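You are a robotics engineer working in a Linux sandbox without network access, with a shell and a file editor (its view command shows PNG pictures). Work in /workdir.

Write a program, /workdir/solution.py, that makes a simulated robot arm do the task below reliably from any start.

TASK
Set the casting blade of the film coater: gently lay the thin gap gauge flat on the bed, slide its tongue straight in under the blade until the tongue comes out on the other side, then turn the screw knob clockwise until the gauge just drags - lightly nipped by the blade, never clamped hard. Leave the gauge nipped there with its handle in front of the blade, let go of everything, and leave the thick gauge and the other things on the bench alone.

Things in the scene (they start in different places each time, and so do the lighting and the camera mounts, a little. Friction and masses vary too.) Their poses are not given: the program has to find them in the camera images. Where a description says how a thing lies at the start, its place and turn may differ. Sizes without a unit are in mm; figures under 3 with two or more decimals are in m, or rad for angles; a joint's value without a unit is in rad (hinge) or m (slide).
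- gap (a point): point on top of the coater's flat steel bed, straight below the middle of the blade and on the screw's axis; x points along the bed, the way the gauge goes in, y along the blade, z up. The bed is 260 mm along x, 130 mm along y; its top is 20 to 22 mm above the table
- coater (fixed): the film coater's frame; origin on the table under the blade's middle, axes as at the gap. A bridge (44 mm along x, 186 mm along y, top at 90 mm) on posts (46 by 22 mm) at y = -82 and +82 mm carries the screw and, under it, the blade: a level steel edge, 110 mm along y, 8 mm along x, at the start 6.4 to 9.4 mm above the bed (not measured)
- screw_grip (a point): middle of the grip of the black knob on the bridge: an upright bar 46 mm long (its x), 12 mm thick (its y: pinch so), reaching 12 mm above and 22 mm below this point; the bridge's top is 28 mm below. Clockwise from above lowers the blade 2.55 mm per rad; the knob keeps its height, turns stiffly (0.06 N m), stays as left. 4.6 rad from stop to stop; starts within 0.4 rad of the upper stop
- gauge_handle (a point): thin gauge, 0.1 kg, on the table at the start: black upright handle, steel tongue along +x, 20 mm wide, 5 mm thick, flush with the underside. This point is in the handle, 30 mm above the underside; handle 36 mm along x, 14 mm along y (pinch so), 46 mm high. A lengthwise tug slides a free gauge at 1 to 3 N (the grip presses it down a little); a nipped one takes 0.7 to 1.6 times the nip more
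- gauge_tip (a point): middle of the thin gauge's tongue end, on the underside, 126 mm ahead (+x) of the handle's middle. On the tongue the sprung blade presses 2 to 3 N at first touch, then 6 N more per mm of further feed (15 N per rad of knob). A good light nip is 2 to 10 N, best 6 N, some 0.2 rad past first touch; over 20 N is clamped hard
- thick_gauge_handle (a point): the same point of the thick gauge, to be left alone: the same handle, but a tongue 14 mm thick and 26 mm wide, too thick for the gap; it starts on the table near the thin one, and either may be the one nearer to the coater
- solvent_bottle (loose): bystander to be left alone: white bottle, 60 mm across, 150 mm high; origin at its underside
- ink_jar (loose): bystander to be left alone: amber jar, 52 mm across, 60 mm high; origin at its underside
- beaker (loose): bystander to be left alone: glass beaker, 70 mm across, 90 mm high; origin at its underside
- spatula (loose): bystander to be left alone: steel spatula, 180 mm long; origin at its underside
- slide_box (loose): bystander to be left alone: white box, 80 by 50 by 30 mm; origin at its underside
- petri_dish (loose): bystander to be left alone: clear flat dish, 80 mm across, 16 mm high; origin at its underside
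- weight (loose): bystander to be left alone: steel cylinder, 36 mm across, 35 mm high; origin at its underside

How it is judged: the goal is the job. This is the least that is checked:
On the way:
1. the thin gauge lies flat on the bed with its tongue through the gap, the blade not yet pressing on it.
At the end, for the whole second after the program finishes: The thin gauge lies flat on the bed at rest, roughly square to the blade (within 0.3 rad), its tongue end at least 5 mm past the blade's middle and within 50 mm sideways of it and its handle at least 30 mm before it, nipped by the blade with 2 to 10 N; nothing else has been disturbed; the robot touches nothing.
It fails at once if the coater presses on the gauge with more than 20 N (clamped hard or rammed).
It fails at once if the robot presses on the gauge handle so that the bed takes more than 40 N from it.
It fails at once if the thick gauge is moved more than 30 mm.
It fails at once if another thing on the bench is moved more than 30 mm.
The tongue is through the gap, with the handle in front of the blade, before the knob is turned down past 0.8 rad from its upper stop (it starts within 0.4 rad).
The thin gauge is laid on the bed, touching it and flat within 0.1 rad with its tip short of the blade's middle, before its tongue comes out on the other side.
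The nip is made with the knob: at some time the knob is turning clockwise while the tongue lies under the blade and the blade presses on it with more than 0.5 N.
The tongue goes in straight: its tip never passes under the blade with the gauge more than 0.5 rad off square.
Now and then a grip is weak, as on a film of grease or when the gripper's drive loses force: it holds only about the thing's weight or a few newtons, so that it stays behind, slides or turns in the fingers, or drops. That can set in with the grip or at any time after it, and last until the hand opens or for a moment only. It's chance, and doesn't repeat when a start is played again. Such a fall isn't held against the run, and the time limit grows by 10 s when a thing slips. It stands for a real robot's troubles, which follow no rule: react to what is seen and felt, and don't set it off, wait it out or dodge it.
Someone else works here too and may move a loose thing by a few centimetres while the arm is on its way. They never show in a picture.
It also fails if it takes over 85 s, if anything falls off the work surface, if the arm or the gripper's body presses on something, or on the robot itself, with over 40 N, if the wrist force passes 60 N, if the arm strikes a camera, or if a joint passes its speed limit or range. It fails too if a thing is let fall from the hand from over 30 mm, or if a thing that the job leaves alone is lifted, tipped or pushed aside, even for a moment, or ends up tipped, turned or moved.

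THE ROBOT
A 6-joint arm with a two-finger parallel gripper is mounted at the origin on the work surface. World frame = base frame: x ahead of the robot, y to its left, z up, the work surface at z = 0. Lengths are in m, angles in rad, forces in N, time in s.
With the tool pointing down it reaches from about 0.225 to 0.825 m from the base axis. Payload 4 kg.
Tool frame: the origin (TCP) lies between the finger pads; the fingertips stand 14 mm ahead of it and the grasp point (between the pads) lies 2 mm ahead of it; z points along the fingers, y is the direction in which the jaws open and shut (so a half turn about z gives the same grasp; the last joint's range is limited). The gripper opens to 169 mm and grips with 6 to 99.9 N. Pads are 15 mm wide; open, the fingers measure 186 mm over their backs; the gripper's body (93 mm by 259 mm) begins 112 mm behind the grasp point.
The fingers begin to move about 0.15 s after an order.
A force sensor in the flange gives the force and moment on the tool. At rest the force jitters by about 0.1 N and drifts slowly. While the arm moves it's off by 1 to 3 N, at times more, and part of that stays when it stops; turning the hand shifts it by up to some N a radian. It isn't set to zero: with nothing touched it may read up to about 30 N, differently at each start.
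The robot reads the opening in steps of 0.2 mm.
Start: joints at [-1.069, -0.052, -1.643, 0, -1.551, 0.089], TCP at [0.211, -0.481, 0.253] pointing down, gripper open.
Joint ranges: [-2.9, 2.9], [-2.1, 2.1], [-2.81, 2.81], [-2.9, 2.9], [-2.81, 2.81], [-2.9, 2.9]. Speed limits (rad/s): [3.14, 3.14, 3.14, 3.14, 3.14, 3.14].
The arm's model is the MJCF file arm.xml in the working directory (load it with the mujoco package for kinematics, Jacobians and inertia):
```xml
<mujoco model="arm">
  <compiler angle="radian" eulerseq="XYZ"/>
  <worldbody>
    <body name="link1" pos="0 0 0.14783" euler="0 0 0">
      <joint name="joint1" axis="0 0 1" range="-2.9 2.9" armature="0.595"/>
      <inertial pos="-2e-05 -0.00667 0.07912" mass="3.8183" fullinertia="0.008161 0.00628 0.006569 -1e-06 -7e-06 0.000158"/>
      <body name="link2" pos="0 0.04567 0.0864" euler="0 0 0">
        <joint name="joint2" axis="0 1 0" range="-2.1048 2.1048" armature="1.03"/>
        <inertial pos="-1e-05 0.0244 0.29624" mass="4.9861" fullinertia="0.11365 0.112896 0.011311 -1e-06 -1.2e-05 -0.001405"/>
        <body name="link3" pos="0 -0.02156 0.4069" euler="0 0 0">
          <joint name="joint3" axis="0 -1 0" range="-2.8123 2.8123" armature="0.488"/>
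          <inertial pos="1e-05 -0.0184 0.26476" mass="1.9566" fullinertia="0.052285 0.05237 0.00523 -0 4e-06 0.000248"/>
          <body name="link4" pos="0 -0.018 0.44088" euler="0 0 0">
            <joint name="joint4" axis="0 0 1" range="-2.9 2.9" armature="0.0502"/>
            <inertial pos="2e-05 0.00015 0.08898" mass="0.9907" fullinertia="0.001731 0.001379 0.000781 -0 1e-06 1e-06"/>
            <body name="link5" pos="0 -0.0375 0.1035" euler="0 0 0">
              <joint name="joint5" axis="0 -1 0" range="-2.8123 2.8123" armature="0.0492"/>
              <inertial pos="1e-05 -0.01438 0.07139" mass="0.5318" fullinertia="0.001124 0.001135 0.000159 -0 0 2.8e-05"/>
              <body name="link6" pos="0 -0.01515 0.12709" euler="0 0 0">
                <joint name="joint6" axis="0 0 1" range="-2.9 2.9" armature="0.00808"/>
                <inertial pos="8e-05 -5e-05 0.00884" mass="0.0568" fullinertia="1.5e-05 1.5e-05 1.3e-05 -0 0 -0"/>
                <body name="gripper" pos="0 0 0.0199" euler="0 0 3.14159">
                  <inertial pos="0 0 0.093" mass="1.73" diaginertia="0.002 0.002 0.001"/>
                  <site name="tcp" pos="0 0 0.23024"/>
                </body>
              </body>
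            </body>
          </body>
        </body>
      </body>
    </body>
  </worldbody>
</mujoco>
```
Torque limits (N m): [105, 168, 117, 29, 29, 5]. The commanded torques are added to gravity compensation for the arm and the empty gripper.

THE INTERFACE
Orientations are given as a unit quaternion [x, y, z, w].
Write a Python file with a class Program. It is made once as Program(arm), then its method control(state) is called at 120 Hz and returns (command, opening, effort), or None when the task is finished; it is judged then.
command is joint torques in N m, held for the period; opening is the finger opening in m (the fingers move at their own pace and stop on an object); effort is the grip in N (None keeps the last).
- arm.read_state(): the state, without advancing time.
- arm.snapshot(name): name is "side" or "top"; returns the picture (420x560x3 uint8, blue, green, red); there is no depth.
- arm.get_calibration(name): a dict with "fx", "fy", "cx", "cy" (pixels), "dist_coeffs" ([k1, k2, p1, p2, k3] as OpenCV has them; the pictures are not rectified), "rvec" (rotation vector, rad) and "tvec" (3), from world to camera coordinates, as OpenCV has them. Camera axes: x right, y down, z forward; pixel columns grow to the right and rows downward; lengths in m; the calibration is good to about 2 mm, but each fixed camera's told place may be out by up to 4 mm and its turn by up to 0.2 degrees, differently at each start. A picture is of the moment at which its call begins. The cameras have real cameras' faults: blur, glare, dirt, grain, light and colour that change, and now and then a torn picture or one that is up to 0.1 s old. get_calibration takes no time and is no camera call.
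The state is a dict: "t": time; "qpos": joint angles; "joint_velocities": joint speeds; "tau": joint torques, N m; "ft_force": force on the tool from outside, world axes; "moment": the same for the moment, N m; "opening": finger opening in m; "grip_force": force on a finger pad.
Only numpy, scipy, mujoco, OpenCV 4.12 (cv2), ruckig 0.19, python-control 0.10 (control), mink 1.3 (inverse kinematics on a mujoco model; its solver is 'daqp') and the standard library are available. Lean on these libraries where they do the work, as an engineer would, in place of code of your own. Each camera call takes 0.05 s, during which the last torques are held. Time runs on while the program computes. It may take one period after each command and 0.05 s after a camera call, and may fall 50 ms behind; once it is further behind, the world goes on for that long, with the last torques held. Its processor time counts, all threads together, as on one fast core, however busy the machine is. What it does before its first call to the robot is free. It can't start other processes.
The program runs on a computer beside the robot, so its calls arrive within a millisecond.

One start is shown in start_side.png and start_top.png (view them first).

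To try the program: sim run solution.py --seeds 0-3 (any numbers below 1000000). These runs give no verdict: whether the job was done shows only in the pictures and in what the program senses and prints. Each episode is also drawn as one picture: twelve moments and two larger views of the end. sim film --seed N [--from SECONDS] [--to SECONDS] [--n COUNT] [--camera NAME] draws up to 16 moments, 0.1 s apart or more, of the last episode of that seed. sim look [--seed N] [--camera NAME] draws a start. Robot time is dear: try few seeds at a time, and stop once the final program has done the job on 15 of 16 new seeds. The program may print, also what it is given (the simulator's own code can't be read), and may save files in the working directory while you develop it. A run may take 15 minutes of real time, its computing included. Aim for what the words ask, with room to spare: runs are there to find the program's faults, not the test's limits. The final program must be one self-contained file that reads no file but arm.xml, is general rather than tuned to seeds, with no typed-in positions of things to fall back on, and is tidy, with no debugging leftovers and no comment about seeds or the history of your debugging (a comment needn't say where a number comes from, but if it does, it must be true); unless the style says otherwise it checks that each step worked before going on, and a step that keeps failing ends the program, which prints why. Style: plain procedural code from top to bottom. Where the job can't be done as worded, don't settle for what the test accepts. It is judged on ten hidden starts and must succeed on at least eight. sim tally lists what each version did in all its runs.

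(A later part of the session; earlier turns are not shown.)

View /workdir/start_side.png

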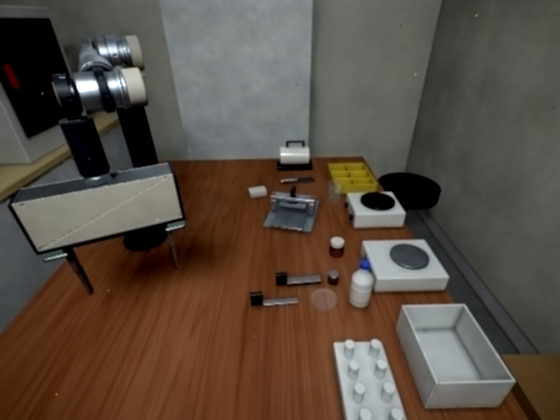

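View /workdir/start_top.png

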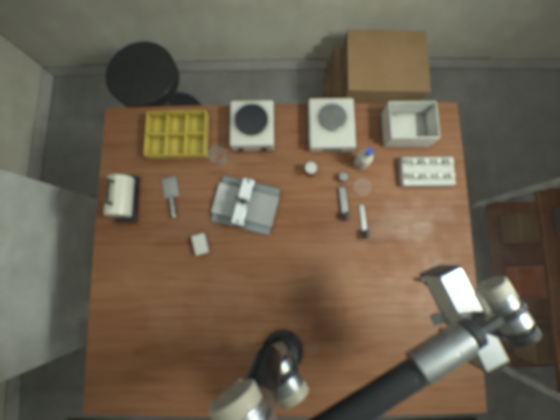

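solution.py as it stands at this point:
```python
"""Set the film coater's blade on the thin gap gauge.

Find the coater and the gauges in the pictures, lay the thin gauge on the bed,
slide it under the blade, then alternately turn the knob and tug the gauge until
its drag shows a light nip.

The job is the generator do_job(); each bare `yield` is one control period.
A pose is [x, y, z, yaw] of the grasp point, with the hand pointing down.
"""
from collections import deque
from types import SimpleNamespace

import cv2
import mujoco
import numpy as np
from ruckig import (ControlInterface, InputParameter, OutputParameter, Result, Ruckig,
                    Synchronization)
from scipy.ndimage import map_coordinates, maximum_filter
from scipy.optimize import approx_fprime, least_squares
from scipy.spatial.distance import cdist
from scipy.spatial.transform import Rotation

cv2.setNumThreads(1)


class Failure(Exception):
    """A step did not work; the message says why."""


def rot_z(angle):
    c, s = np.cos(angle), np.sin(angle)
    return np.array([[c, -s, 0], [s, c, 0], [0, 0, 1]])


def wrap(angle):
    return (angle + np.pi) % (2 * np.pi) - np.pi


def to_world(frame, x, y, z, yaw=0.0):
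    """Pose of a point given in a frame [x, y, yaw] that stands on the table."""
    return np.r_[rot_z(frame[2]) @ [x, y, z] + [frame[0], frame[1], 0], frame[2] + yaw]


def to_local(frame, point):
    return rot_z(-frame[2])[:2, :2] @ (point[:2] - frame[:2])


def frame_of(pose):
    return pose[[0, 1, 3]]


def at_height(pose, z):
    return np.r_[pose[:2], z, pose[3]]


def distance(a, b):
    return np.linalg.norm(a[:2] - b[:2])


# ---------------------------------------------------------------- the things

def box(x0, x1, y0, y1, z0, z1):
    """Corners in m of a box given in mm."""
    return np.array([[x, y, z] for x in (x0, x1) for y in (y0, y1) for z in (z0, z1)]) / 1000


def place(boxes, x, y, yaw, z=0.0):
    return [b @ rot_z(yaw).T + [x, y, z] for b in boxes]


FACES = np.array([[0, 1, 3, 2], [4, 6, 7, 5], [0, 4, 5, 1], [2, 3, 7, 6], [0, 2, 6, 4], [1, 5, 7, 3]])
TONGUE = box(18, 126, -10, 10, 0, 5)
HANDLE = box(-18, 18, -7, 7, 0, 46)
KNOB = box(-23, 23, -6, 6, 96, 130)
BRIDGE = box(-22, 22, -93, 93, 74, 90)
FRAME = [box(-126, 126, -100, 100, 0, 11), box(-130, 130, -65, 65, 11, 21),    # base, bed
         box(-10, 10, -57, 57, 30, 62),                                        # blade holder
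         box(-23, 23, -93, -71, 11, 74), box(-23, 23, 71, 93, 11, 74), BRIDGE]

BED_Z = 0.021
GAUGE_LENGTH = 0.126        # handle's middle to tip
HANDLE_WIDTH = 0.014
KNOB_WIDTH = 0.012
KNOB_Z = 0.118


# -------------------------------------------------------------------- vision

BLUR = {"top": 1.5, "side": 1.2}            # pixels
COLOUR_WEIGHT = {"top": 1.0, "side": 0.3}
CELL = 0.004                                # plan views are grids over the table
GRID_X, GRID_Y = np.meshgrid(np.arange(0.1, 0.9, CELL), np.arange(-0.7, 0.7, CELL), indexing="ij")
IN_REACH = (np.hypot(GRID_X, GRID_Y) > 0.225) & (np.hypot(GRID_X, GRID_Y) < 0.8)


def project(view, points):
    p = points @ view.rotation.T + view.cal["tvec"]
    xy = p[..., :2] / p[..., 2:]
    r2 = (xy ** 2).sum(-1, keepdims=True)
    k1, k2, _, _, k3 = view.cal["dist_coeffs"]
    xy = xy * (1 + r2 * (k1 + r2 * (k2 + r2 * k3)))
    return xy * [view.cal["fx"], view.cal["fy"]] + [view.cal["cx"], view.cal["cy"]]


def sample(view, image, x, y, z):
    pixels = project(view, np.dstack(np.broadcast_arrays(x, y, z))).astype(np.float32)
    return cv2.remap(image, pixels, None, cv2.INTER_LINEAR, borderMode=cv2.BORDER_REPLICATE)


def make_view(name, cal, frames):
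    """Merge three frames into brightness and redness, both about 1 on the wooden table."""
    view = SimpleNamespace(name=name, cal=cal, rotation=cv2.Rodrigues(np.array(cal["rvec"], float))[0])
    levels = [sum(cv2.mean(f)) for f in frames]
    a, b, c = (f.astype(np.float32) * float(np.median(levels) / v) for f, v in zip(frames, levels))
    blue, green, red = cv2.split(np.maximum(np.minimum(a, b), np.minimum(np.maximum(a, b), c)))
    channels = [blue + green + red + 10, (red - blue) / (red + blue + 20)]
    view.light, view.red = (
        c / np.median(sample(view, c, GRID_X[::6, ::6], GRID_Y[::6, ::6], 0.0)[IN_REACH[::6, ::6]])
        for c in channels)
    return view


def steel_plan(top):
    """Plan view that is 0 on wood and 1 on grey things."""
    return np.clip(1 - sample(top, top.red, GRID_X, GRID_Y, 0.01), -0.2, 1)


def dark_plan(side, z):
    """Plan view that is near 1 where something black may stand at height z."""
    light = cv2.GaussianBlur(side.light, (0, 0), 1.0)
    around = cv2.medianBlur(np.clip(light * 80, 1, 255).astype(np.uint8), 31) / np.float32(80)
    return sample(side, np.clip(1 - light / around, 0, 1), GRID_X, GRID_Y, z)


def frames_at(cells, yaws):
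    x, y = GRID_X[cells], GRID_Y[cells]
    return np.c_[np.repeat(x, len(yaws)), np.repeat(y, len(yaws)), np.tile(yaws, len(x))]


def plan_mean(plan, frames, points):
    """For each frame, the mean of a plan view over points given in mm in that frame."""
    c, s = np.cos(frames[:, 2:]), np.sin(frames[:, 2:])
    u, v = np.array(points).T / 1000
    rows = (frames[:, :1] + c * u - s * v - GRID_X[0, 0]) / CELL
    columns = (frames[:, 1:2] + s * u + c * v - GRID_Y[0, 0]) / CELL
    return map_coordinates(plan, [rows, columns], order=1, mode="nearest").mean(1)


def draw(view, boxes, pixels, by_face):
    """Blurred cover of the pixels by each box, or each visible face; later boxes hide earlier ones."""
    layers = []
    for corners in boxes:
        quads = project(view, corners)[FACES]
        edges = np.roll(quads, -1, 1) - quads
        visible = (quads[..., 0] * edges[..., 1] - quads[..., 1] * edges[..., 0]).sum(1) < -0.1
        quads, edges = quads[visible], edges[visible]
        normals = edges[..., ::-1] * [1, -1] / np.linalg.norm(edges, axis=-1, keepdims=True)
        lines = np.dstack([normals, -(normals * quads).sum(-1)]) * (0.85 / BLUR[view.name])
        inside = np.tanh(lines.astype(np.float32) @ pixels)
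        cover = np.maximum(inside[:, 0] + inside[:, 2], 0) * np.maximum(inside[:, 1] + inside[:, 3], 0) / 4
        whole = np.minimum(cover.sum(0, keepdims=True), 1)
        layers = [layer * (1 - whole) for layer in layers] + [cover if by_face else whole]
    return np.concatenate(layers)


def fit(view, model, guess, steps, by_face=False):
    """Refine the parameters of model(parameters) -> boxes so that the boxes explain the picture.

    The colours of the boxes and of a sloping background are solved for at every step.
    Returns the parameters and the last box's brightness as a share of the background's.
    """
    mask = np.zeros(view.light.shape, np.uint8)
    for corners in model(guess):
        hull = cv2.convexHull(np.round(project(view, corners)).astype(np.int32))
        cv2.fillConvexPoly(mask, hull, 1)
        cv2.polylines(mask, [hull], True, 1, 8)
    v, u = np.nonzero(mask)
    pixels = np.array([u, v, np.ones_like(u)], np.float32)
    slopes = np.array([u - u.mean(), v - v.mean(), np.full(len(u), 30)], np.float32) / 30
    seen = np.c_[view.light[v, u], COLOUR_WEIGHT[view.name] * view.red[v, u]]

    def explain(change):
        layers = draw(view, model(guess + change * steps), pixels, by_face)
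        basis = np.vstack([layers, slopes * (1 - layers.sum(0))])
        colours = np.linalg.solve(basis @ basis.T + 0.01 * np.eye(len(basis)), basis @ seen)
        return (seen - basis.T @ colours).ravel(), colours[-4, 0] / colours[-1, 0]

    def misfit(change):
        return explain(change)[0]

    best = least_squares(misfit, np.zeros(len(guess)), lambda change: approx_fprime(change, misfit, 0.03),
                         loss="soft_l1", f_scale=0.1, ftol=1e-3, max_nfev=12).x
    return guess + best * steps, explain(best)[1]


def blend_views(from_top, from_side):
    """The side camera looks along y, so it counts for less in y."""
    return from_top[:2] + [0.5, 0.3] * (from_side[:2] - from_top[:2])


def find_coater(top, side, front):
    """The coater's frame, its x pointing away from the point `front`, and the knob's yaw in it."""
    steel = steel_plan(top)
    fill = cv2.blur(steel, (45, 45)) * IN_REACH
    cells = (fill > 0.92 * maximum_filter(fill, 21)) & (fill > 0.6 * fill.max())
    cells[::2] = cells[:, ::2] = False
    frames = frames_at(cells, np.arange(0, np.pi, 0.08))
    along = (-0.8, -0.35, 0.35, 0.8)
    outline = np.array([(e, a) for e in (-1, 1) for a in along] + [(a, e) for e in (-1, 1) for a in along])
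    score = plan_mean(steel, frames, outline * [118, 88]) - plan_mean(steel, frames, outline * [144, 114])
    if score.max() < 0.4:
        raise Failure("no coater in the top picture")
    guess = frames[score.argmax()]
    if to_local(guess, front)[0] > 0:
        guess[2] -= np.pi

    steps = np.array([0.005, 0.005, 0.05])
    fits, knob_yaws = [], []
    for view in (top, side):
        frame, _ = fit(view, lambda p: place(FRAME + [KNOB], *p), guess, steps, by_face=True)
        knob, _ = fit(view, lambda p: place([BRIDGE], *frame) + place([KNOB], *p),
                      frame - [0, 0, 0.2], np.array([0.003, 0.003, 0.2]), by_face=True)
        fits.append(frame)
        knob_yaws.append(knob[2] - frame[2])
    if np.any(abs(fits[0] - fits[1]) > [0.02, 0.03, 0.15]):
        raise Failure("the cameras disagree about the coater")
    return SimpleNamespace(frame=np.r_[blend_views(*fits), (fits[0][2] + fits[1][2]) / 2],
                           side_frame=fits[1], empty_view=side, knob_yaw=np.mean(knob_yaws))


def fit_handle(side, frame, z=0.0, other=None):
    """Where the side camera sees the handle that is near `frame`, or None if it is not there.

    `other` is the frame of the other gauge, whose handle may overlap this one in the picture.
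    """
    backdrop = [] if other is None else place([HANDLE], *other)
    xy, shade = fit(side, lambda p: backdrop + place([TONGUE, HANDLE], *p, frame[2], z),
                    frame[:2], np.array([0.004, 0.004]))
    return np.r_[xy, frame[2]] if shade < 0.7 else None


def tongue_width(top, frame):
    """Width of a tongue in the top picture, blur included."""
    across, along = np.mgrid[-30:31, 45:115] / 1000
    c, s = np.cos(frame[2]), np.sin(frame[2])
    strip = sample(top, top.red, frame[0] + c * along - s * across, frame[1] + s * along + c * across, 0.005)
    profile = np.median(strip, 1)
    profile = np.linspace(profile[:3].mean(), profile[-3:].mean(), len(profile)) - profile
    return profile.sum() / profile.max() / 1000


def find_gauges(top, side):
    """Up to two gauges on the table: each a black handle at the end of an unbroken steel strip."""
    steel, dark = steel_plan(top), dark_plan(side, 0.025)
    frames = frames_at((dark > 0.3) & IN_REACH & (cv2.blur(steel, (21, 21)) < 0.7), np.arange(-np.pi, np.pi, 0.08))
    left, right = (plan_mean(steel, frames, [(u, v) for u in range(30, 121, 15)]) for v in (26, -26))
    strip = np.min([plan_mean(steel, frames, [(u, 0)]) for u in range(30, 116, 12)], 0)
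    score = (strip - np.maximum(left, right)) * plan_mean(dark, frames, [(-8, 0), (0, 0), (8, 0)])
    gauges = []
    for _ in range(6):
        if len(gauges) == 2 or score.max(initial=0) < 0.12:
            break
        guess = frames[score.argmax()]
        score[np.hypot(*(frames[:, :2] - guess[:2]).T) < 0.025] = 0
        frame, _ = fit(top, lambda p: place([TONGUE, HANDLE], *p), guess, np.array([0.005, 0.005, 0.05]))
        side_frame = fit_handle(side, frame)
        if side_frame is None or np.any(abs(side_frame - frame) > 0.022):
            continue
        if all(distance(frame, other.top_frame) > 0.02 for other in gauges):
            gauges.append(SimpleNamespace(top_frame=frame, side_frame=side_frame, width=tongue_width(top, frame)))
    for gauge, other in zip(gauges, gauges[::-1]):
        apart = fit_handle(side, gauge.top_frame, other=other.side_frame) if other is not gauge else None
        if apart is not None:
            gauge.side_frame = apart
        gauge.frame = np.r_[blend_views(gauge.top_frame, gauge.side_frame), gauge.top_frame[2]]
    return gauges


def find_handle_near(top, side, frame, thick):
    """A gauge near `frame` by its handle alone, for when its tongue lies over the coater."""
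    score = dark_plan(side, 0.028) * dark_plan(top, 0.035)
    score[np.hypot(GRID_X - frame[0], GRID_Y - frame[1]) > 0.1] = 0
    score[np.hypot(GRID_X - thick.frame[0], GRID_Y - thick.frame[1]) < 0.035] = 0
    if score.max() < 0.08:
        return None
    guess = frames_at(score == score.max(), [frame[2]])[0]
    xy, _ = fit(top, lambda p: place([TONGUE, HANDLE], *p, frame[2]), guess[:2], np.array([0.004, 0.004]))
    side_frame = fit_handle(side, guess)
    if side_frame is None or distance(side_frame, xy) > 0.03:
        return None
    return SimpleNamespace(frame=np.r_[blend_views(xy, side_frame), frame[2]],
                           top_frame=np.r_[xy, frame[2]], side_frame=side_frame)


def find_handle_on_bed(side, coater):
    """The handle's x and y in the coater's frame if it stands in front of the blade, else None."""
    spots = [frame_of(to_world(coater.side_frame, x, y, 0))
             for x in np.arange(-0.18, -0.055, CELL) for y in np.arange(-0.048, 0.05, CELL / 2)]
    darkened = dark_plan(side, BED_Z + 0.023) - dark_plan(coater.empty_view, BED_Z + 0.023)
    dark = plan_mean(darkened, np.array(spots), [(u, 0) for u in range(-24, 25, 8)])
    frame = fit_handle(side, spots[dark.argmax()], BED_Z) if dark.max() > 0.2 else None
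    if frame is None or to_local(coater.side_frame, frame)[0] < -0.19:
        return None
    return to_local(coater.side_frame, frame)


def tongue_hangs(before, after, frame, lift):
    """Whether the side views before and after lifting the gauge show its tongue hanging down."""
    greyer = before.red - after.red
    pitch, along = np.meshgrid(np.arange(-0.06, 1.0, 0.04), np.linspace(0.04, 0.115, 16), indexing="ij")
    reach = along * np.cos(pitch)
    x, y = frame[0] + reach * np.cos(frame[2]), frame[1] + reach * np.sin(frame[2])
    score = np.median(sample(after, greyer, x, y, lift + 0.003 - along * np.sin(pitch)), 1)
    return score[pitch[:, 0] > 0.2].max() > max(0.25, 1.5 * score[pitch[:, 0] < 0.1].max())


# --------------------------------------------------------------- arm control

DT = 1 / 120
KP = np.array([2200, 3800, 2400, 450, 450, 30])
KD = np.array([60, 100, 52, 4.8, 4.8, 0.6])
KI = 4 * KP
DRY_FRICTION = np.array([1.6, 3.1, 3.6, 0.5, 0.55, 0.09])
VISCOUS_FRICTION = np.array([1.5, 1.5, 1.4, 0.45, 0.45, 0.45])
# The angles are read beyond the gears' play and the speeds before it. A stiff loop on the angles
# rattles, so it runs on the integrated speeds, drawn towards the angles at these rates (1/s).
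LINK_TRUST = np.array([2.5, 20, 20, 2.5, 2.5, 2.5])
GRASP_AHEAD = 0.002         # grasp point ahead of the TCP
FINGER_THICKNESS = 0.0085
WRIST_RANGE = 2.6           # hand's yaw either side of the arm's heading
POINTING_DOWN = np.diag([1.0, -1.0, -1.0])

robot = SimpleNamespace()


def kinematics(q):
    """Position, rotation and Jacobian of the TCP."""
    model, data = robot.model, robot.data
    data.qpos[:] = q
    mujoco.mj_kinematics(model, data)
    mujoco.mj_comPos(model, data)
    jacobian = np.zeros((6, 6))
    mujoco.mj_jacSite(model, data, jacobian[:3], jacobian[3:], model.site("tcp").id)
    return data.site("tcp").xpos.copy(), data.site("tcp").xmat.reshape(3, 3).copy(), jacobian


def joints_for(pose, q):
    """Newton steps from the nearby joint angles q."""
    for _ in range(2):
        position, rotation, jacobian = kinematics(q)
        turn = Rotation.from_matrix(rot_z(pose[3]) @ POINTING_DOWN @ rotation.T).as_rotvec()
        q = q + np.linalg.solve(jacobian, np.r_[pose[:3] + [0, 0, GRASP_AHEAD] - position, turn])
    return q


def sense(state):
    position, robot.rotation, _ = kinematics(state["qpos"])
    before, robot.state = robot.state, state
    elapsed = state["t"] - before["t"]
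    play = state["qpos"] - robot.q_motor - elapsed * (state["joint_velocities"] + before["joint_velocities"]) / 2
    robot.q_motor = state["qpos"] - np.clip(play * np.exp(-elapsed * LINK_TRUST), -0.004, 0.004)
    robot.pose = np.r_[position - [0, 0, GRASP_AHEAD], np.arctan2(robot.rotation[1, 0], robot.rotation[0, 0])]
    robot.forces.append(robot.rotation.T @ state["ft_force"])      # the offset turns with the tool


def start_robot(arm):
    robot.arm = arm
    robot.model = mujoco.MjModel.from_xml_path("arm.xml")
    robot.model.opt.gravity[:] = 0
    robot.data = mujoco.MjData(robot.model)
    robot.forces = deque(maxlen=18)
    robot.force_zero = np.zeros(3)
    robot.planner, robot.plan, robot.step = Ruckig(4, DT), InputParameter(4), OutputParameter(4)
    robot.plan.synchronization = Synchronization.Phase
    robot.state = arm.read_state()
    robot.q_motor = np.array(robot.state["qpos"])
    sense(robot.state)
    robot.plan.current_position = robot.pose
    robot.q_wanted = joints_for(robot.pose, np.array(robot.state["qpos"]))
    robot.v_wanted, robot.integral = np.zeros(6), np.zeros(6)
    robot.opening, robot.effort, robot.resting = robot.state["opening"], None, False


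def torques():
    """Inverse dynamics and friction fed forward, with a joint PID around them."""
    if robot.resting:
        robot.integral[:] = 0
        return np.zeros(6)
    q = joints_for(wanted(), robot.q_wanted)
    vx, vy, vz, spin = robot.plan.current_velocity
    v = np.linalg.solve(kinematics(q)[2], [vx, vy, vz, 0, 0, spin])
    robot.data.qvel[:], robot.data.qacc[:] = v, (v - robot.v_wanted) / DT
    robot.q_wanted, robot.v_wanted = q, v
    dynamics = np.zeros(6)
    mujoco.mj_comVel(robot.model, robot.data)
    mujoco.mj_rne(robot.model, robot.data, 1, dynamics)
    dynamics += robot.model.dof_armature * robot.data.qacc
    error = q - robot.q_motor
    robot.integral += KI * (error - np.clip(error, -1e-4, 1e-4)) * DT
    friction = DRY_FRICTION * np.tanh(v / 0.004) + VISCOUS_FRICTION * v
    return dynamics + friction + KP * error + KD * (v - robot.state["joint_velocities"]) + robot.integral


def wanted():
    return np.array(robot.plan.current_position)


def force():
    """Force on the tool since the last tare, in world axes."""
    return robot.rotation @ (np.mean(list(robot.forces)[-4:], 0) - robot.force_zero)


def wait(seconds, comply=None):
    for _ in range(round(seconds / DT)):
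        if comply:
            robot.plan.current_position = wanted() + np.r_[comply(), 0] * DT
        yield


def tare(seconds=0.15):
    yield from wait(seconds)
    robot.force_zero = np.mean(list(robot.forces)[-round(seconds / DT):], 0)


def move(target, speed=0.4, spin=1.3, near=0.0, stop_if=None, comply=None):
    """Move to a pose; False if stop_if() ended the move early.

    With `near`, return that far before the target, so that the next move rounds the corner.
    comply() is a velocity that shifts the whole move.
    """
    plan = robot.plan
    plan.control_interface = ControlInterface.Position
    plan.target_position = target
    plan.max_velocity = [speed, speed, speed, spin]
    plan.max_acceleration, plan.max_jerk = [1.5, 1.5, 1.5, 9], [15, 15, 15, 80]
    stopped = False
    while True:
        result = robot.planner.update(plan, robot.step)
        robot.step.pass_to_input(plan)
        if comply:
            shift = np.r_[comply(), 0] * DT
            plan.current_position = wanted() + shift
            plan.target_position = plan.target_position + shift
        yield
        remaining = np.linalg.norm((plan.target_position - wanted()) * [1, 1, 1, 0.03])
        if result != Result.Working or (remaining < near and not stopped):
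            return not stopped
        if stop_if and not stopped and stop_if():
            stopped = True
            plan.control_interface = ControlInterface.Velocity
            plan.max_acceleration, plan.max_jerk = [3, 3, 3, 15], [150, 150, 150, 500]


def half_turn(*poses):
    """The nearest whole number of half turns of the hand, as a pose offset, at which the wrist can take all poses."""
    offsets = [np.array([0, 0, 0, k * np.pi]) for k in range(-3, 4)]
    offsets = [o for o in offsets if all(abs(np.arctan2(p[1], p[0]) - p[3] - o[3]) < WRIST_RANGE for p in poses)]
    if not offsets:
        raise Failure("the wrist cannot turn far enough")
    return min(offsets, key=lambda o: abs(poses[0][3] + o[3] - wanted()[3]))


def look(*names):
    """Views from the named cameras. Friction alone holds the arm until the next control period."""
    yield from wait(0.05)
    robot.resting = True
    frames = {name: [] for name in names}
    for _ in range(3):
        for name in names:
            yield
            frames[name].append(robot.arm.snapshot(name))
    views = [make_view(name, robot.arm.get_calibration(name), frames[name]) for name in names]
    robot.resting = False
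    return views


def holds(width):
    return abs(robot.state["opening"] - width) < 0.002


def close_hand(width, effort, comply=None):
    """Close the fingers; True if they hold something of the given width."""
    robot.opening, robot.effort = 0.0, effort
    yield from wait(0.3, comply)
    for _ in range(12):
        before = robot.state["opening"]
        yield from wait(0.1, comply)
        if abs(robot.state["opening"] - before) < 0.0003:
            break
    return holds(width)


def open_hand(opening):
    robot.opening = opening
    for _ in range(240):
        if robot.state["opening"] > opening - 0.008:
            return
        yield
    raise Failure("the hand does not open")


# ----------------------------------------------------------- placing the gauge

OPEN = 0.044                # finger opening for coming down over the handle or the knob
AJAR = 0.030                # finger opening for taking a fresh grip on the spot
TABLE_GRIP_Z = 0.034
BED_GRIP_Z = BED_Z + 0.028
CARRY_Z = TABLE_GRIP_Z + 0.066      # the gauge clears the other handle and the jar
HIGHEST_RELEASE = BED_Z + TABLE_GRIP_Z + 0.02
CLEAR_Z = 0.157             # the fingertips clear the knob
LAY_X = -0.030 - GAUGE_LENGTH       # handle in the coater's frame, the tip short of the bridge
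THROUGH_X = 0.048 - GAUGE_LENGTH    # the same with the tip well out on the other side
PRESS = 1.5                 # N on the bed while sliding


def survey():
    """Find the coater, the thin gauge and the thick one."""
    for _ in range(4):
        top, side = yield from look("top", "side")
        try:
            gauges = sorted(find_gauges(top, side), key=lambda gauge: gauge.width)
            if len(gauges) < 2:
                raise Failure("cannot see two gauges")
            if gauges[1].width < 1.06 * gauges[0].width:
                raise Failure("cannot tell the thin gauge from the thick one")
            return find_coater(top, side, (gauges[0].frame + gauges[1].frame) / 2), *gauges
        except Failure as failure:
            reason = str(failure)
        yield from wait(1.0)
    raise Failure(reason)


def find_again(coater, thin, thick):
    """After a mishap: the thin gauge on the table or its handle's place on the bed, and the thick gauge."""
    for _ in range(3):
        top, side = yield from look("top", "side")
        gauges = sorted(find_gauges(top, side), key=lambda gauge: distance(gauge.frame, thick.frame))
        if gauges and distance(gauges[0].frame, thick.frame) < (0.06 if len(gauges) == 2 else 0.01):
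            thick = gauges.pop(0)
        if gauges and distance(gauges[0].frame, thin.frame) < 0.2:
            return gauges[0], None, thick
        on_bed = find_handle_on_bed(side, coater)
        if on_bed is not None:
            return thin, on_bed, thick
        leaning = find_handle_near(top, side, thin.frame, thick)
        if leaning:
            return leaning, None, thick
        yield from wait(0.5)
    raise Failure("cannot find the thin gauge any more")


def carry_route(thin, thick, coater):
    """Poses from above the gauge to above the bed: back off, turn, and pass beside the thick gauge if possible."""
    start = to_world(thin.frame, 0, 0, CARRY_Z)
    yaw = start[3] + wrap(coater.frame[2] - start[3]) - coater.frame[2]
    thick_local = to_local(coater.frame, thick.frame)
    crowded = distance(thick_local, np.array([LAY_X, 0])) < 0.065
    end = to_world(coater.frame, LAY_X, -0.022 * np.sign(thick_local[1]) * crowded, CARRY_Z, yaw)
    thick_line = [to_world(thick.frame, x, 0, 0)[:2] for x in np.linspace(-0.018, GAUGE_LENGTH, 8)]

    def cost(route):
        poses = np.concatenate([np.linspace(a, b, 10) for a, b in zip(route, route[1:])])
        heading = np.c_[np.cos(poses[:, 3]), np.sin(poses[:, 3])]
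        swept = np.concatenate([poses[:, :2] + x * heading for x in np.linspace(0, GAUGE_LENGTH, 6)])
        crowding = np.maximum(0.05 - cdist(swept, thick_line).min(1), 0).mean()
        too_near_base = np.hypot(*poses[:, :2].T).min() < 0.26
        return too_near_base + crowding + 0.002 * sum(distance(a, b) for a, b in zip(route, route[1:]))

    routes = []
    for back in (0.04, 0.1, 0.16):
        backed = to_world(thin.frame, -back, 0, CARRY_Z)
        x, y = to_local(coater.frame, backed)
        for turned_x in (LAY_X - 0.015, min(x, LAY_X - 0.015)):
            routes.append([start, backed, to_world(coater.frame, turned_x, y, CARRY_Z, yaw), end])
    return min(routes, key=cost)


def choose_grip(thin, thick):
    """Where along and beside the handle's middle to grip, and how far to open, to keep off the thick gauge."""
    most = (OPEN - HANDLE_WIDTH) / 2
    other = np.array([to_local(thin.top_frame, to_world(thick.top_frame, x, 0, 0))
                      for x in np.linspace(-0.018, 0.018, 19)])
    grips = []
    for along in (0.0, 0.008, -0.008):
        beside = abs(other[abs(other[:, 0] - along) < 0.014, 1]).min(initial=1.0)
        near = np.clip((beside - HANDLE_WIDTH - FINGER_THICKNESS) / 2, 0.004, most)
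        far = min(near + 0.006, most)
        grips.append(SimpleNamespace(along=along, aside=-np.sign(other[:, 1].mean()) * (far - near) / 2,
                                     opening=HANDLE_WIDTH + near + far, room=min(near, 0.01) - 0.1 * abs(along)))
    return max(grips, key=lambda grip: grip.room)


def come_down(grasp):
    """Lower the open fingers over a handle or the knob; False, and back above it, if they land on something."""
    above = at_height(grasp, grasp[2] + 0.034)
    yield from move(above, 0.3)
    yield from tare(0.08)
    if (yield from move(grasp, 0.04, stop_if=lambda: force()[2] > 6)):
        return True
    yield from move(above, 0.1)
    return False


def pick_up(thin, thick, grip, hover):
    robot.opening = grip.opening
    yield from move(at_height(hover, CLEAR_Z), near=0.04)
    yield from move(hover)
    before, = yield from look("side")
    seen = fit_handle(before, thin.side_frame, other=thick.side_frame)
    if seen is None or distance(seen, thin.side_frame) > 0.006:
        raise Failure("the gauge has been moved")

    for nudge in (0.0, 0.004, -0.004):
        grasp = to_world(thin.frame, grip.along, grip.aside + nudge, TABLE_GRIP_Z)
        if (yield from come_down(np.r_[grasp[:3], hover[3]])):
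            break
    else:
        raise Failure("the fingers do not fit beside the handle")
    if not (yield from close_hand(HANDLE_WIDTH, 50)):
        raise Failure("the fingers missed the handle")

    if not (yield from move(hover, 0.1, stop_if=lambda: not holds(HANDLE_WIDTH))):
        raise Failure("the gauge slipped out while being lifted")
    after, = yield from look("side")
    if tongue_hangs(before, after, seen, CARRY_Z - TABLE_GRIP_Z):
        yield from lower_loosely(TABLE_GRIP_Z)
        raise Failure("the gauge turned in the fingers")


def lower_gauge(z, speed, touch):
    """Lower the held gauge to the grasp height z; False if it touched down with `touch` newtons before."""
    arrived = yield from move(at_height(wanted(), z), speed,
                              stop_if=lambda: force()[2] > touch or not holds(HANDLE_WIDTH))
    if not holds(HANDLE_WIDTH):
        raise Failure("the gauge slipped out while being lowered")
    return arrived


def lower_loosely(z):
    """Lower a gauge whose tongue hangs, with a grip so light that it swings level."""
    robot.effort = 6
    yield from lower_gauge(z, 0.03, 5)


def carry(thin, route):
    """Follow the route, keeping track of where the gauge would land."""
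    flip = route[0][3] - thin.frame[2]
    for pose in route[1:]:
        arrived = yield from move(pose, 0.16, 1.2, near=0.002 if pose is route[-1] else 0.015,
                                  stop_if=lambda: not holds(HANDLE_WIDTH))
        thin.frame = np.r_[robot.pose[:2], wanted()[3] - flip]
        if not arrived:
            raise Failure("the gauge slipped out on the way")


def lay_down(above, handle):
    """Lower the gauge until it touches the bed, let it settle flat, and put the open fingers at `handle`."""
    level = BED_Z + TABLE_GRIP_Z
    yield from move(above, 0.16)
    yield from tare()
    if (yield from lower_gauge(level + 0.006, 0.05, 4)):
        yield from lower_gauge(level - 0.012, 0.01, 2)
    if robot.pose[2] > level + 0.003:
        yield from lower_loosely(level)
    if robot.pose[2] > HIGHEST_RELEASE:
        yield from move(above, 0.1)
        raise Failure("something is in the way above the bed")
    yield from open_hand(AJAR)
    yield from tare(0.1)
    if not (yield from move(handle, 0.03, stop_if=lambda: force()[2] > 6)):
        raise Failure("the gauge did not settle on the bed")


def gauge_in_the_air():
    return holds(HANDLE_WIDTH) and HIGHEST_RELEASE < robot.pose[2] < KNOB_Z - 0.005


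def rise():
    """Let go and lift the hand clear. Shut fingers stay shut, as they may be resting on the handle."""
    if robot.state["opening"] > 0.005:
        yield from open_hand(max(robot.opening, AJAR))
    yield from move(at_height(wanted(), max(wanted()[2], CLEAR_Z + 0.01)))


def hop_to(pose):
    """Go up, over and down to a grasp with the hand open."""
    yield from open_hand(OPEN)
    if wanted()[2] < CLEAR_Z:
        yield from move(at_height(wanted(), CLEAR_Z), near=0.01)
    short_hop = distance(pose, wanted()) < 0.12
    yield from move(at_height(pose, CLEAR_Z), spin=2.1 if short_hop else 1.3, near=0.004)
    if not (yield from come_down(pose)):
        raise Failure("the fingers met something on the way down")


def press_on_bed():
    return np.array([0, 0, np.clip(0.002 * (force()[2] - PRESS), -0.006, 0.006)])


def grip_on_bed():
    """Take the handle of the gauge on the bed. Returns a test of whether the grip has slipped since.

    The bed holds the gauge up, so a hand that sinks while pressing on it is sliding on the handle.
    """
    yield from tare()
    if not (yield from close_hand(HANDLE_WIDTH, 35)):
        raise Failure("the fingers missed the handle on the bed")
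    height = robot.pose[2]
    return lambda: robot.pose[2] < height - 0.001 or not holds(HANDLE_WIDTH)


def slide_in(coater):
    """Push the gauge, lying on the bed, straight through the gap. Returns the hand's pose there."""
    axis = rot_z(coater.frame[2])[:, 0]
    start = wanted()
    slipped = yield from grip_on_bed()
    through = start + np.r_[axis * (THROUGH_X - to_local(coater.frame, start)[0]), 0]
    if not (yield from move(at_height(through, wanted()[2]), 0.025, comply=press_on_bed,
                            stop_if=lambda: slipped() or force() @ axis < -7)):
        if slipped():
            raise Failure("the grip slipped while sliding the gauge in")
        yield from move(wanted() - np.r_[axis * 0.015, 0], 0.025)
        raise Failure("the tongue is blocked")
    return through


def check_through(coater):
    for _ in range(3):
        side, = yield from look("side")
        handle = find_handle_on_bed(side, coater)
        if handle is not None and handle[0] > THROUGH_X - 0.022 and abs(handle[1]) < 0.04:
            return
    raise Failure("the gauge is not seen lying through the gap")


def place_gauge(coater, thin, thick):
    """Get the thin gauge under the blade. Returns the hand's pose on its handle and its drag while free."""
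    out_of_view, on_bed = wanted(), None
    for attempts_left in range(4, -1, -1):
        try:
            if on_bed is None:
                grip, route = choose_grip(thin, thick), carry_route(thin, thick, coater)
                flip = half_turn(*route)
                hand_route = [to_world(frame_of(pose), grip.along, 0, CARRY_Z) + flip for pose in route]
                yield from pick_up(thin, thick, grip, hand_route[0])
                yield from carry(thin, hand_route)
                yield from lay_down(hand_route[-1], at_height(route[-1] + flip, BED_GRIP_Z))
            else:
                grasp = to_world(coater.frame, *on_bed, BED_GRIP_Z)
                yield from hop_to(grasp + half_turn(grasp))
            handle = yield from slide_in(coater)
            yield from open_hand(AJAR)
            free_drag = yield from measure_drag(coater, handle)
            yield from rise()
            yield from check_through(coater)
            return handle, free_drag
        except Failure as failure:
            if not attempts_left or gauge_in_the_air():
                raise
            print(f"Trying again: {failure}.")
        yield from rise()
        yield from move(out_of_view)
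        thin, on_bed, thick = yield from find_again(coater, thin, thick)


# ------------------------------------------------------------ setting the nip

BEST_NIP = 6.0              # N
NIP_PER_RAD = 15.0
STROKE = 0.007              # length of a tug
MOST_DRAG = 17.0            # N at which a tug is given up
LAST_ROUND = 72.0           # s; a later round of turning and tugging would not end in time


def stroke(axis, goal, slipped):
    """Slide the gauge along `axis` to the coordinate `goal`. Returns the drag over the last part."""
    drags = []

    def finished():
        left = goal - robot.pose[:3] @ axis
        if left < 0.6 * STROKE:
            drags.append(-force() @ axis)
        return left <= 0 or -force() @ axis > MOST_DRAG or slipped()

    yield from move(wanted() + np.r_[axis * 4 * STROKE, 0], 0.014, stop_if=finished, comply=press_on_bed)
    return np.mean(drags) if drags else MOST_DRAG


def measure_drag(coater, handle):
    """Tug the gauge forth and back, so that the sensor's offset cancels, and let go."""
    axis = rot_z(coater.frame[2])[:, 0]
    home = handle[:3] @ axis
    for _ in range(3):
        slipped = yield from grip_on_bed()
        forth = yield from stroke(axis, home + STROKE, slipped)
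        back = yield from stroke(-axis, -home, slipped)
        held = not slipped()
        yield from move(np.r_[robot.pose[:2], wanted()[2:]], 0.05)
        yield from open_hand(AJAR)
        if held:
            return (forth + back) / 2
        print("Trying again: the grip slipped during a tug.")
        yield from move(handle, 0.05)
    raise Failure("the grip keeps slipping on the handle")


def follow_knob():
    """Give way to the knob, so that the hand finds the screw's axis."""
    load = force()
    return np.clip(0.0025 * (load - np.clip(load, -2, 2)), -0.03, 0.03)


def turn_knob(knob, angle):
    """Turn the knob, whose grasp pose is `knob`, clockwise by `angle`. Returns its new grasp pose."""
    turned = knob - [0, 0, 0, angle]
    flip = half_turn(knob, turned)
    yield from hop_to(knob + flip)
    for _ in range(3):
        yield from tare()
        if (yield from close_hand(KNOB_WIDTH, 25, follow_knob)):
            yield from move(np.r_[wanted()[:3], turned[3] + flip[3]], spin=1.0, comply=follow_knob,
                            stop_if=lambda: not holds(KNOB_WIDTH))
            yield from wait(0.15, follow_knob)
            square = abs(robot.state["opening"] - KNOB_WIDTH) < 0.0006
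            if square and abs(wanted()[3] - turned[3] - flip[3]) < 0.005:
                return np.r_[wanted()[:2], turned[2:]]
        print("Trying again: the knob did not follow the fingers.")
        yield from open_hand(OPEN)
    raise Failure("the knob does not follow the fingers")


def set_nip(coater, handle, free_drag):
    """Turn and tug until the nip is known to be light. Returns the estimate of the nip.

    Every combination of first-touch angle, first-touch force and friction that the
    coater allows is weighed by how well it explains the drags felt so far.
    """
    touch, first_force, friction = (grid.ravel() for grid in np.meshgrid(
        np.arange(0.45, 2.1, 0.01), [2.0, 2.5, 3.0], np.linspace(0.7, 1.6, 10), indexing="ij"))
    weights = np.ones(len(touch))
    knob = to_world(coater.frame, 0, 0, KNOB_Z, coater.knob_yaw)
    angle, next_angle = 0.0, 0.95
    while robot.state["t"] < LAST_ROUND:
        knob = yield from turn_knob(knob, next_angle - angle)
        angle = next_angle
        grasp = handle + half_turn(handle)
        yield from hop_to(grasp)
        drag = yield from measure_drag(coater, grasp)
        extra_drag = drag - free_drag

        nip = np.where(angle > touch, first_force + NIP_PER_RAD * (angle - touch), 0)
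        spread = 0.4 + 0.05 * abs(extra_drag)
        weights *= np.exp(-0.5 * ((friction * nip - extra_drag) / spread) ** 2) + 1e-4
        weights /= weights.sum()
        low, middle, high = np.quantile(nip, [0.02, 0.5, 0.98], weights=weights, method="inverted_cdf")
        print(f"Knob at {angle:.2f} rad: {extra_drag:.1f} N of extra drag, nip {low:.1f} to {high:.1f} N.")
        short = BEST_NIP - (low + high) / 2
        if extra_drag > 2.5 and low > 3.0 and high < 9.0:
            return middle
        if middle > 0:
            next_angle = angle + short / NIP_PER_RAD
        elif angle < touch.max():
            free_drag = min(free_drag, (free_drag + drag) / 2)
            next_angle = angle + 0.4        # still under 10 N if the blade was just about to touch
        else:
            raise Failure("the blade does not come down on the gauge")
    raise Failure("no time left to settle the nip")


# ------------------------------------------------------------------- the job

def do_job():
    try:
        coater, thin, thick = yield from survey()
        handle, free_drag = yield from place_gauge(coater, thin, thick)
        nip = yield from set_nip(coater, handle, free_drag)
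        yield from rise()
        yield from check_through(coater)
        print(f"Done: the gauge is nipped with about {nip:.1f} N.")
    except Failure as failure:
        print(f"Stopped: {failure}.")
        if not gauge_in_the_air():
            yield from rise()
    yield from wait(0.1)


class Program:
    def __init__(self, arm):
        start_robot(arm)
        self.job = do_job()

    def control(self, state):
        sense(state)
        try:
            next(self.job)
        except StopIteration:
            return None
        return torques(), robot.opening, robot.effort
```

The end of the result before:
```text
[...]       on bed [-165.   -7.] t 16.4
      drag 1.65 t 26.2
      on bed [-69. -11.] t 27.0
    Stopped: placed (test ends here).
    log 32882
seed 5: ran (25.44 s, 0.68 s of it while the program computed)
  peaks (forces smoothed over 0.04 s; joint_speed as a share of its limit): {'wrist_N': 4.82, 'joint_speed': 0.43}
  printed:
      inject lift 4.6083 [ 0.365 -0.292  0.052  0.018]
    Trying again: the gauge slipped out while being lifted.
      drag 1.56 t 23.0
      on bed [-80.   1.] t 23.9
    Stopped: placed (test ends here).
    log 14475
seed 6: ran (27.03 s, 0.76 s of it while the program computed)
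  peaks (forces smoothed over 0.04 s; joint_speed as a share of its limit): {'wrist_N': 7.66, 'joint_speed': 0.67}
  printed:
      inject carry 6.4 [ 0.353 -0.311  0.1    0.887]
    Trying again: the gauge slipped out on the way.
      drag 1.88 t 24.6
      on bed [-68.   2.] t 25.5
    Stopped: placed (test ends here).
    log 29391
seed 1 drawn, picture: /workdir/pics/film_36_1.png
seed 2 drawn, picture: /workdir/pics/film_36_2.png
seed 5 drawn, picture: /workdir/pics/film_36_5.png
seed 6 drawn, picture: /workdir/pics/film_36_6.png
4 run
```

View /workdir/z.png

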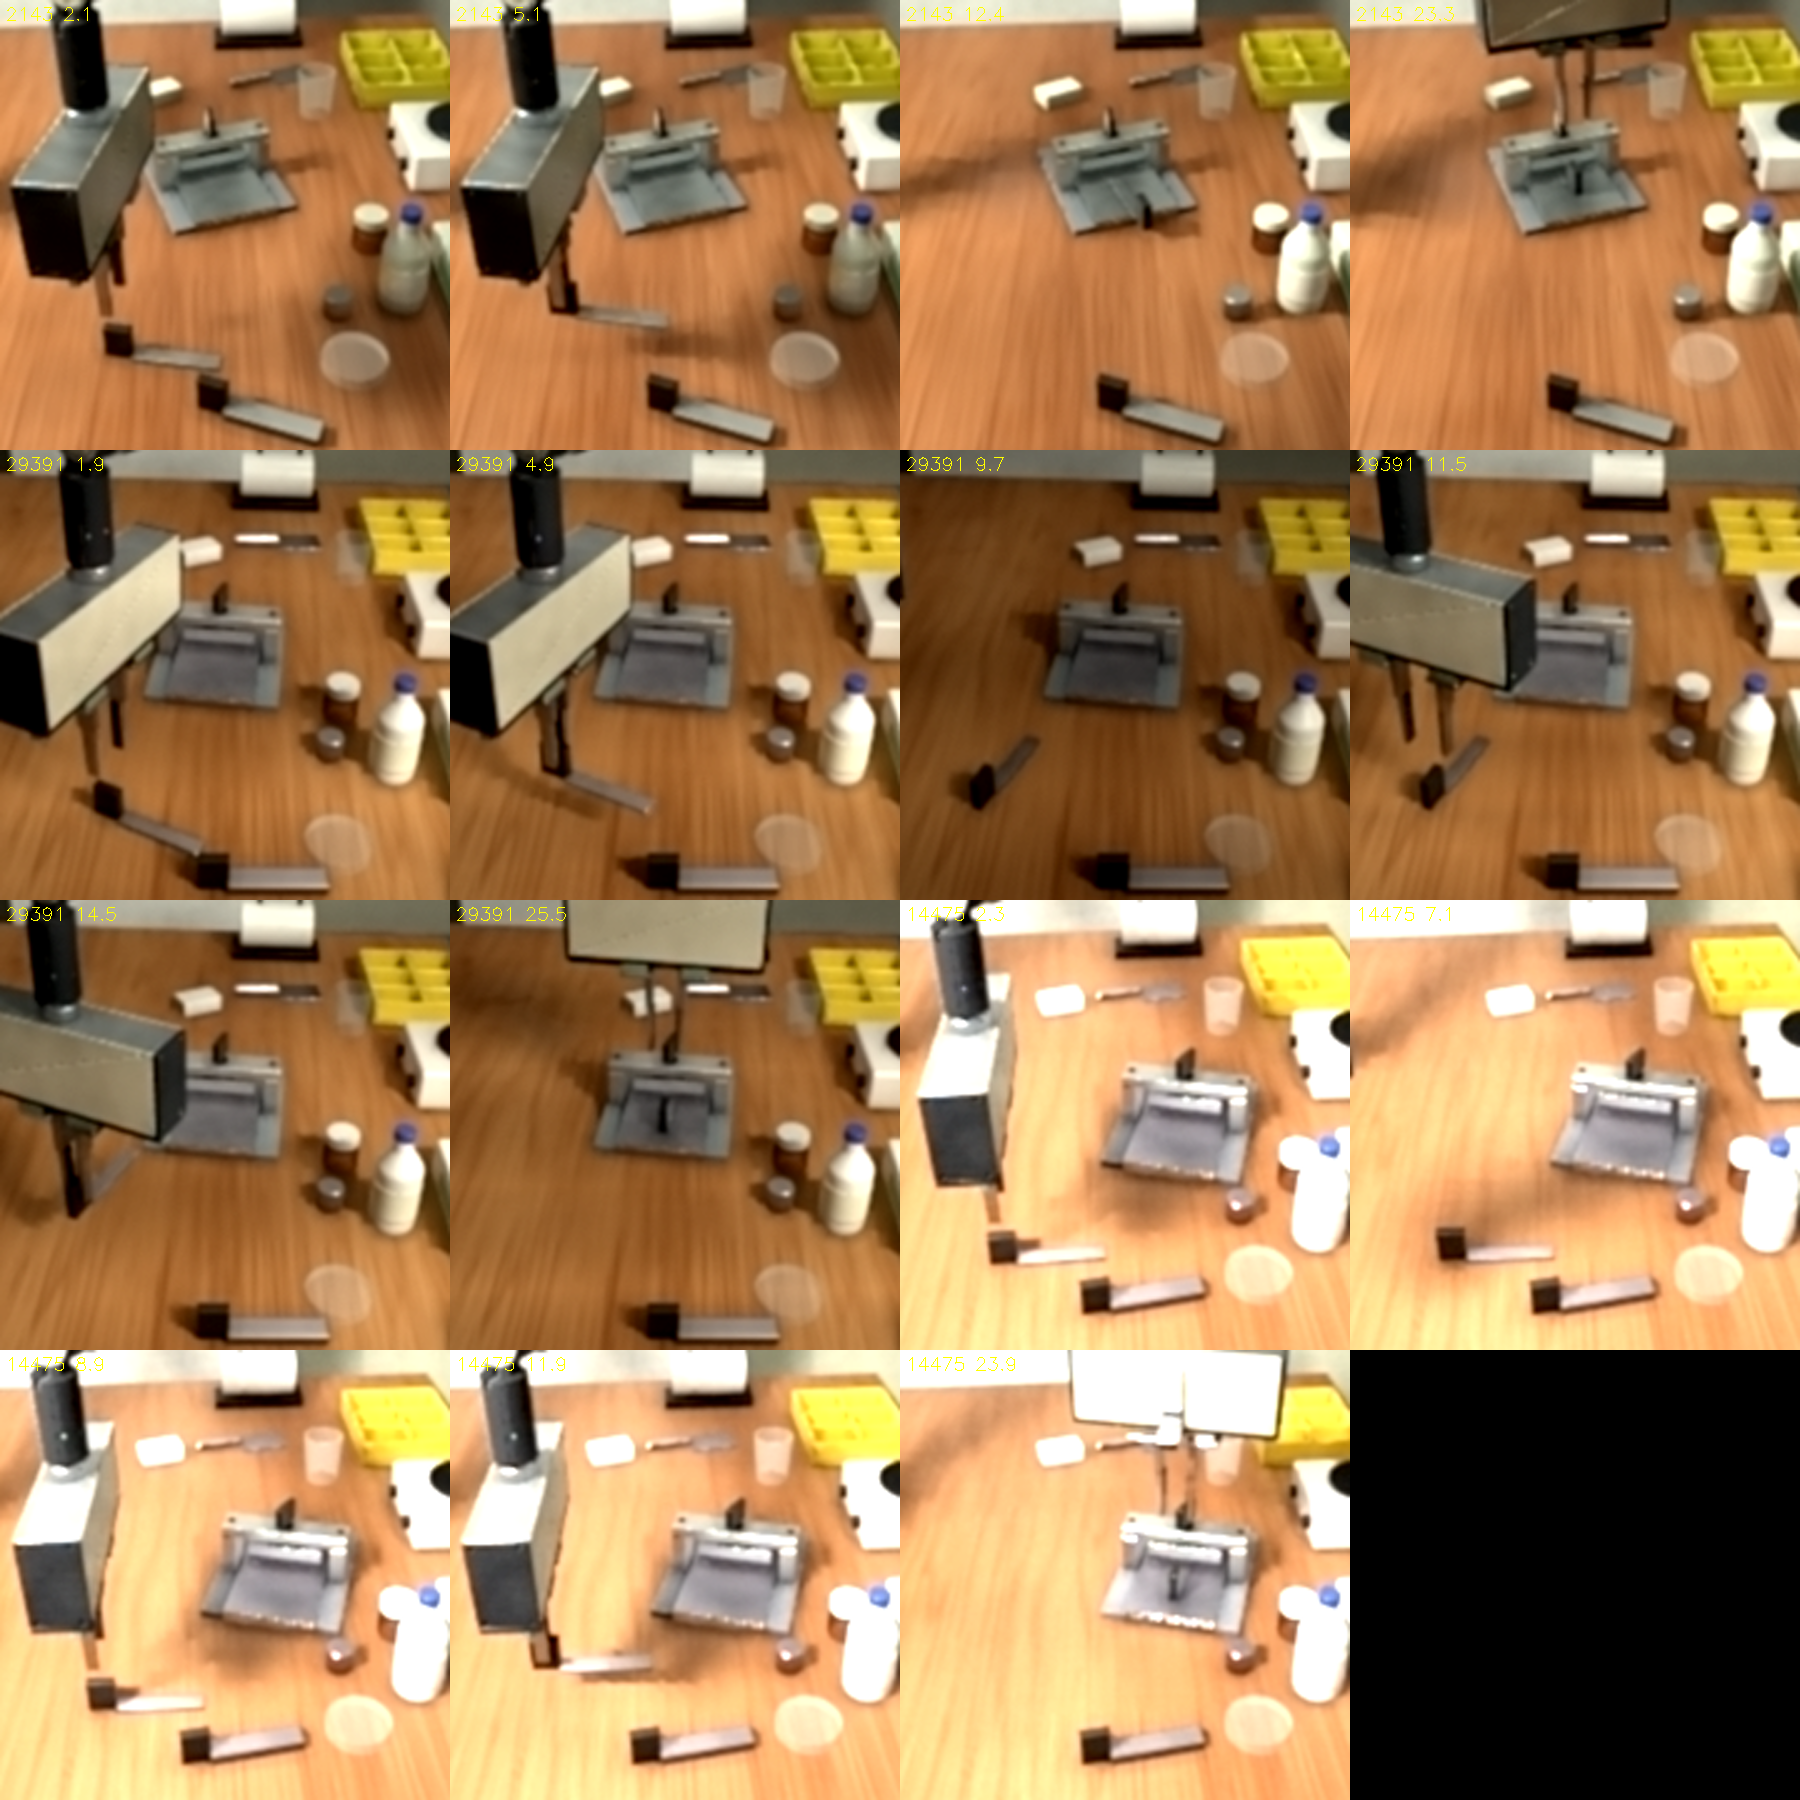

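```bash
cd /workdir; python - <<'E'
s=open('solution.py').read()
a='''    through = start + np.r_[axis * (THROUGH_X - to_local(coater.frame, start)[0]), 0]
'''
assert a in s
s=s.replace(a,'''    lane = np.clip(to_local(coater.frame, start)[1], -SIDE_LANE, SIDE_LANE)
    through = np.r_[to_world(coater.frame, THROUGH_X, lane, BED_GRIP_Z)[:3], start[3]]
''').replace("-0.022 * np.sign(thick_local","-SIDE_LANE * np.sign(thick_local").replace("PRESS = 1.5 ","SIDE_LANE = 0.022           # furthest the gauge goes in from the middle of the bed\nPRESS = 1.5 ")
open('solution.py','w').write(s)
E
cat solution.py devtail.py > dev.py; sim run dev.py --seeds 3,9,10,11,12,13,14,15 2>&1 | grep -v drawn | cut -c1-260; sim tally | tail -3
```

```text
seed 3: ran (55.41 s, 1.36 s of it while the program computed)
  peaks (forces smoothed over 0.04 s; joint_speed as a share of its limit): {'wrist_N': 9.82, 'joint_speed': 0.77}; upsets: ['gauge was moved 25 mm at 1.2 s']
  printed:
    Trying again: the gauge has been moved.
    Trying again: the gauge turned in the fingers.
    Trying again: the grip slipped during a tug.
      drag 1.88 t 32.8
      on bed [-83.  -3.] t 33.6
      drag 2.18 t 42.8
    Knob at 0.95 rad: 0.3 N of extra drag, nip 0.0 to 0.0 N.
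      drag 9.16 t 52.7
    Knob at 1.35 rad: 7.3 N of extra drag, nip 4.0 to 8.7 N.
      on bed [-88.  -3.] t 53.6
    Done: the gauge is nipped with about 6.1 N.
    log 7993
seed 9: ran (43.37 s, 0.78 s of it while the program computed)
  peaks (forces smoothed over 0.04 s; joint_speed as a share of its limit): {'wrist_N': 11.34, 'joint_speed': 0.76}; upsets: ['gauge was moved 22 mm at 1.3 s']
  printed:
    Trying again: the gauge has been moved.
      drag 1.25 t 21.5
      on bed [-73.  -6.] t 22.3
      drag 1.55 t 31.2
    Knob at 0.95 rad: 0.3 N of extra drag, nip 0.0 to 0.0 N.
      drag 10.11 t 40.9
    Knob at 1.35 rad: 8.9 N of extra drag, nip 4.8 to 8.8 N.
      on bed [-77.  -6.] t 41.7
    Done: the gauge is nipped with about 6.7 N.
    log 3212
seed 10: ran (53.97 s, 0.93 s of it while the program computed)
  peaks (forces smoothed over 0.04 s; joint_speed as a share of its limit): {'wrist_N': 20.99, 'joint_speed': 0.77}
  printed:
    Trying again: the grip slipped while sliding the gauge in.
      on bed [-159.   24.] t 15.0
    Trying again: the grip slipped while sliding the gauge in.
      on bed [-155.   26.] t 21.5
      drag 1.23 t 30.6
      on bed [-70.  25.] t 31.4
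      drag 1.58 t 41.5
    Knob at 0.95 rad: 0.4 N of extra drag, nip 0.0 to 0.0 N.
      drag 9.14 t 51.4
    Knob at 1.35 rad: 7.9 N of extra drag, nip 4.3 to 8.7 N.
      on bed [-72.  25.] t 52.2
    Done: the gauge is nipped with about 6.4 N.
    log 39845
seed 11: ran (50.03 s, 0.29 s of it while the program computed)
  peaks (forces smoothed over 0.04 s; joint_speed as a share of its limit): {'wrist_N': 10.97, 'joint_speed': 0.77}
  printed:
      drag 2.17 t 18.3
      on bed [-67.   3.] t 19.2
      drag 2.19 t 28.2
    Knob at 0.95 rad: 0.0 N of extra drag, nip 0.0 to 0.0 N.
      drag 2.23 t 37.7
    Knob at 1.35 rad: 0.1 N of extra drag, nip 0.0 to 0.0 N.
      drag 10.34 t 47.6
    Knob at 1.75 rad: 8.2 N of extra drag, nip 4.5 to 8.8 N.
      on bed [-70.   4.] t 48.5
    Done: the gauge is nipped with about 6.5 N.
    log 2469
seed 12: ran (39.3 s, 0.32 s of it while the program computed)
  peaks (forces smoothed over 0.04 s; joint_speed as a share of its limit): {'wrist_N': 17.05, 'joint_speed': 0.77}
  printed:
      drag 1.84 t 17.1
      on bed [-64.   2.] t 18.0
      drag 4.89 t 27.3
    Knob at 0.95 rad: 3.1 N of extra drag, nip 2.1 to 5.5 N.
      drag 7.29 t 36.9
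    Knob at 1.10 rad: 5.4 N of extra drag, nip 4.3 to 7.8 N.
      on bed [-64.   3.] t 37.7
    Done: the gauge is nipped with about 5.7 N.
    log 24600
seed 13: ran (44.5 s, 1.34 s of it while the program computed)
  peaks (forces smoothed over 0.04 s; joint_speed as a share of its limit): {'wrist_N': 26.1, 'joint_speed': 0.77}; upsets: ['gauge was moved 32 mm at 1.6 s']
  printed:
    Trying again: the gauge has been moved.
      drag 1.98 t 22.3
      on bed [-87.  -6.] t 23.2
      drag 5.51 t 32.5
    Knob at 0.95 rad: 3.5 N of extra drag, nip 2.3 to 6.1 N.
      drag 7.82 t 42.1
    Knob at 1.07 rad: 5.8 N of extra drag, nip 3.9 to 8.1 N.
      on bed [-88.  -5.] t 43.0
    Done: the gauge is nipped with about 5.5 N.
    log 4317
seed 14: ran (41.63 s, 0.69 s of it while the program computed)
  peaks (forces smoothed over 0.04 s; joint_speed as a share of its limit): {'wrist_N': 10.81, 'joint_speed': 0.75}
  printed:
      drag 1.86 t 18.3
      on bed [-74.  -2.] t 19.1
      drag 2.00 t 29.3
    Knob at 0.95 rad: 0.1 N of extra drag, nip 0.0 to 0.0 N.
      drag 9.94 t 39.1
    Knob at 1.35 rad: 8.1 N of extra drag, nip 4.4 to 8.7 N.
      on bed [-76.  -2.] t 40.0
    Done: the gauge is nipped with about 6.4 N.
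    log 33127
seed 15: ran (38.38 s, 0.46 s of it while the program computed)
  peaks (forces smoothed over 0.04 s; joint_speed as a share of its limit): {'wrist_N': 12.09, 'joint_speed': 0.77}
  printed:
      drag 2.04 t 16.3
      on bed [-79.  -3.] t 17.2
      drag 2.32 t 26.2
    Knob at 0.95 rad: 0.3 N of extra drag, nip 0.0 to 0.0 N.
      drag 11.76 t 36.0
    Knob at 1.35 rad: 9.7 N of extra drag, nip 5.3 to 8.8 N.
      on bed [-80.  -2.] t 36.9
    Done: the gauge is nipped with about 7.1 N.
    log 6780
8 run
version 9, dev.py: 4 runs, on seeds 1-2,5-6; peak wrist force 15 N, highest fall 54 mm, largest shift of a thing to be left alone 0 mm
version 10, dev.py: 8 runs, on seeds 3,9-15; peak wrist force 26 N, highest fall 0 mm, largest shift of a thing to be left alone 0 mm
The program as it stands hasn't run.
```

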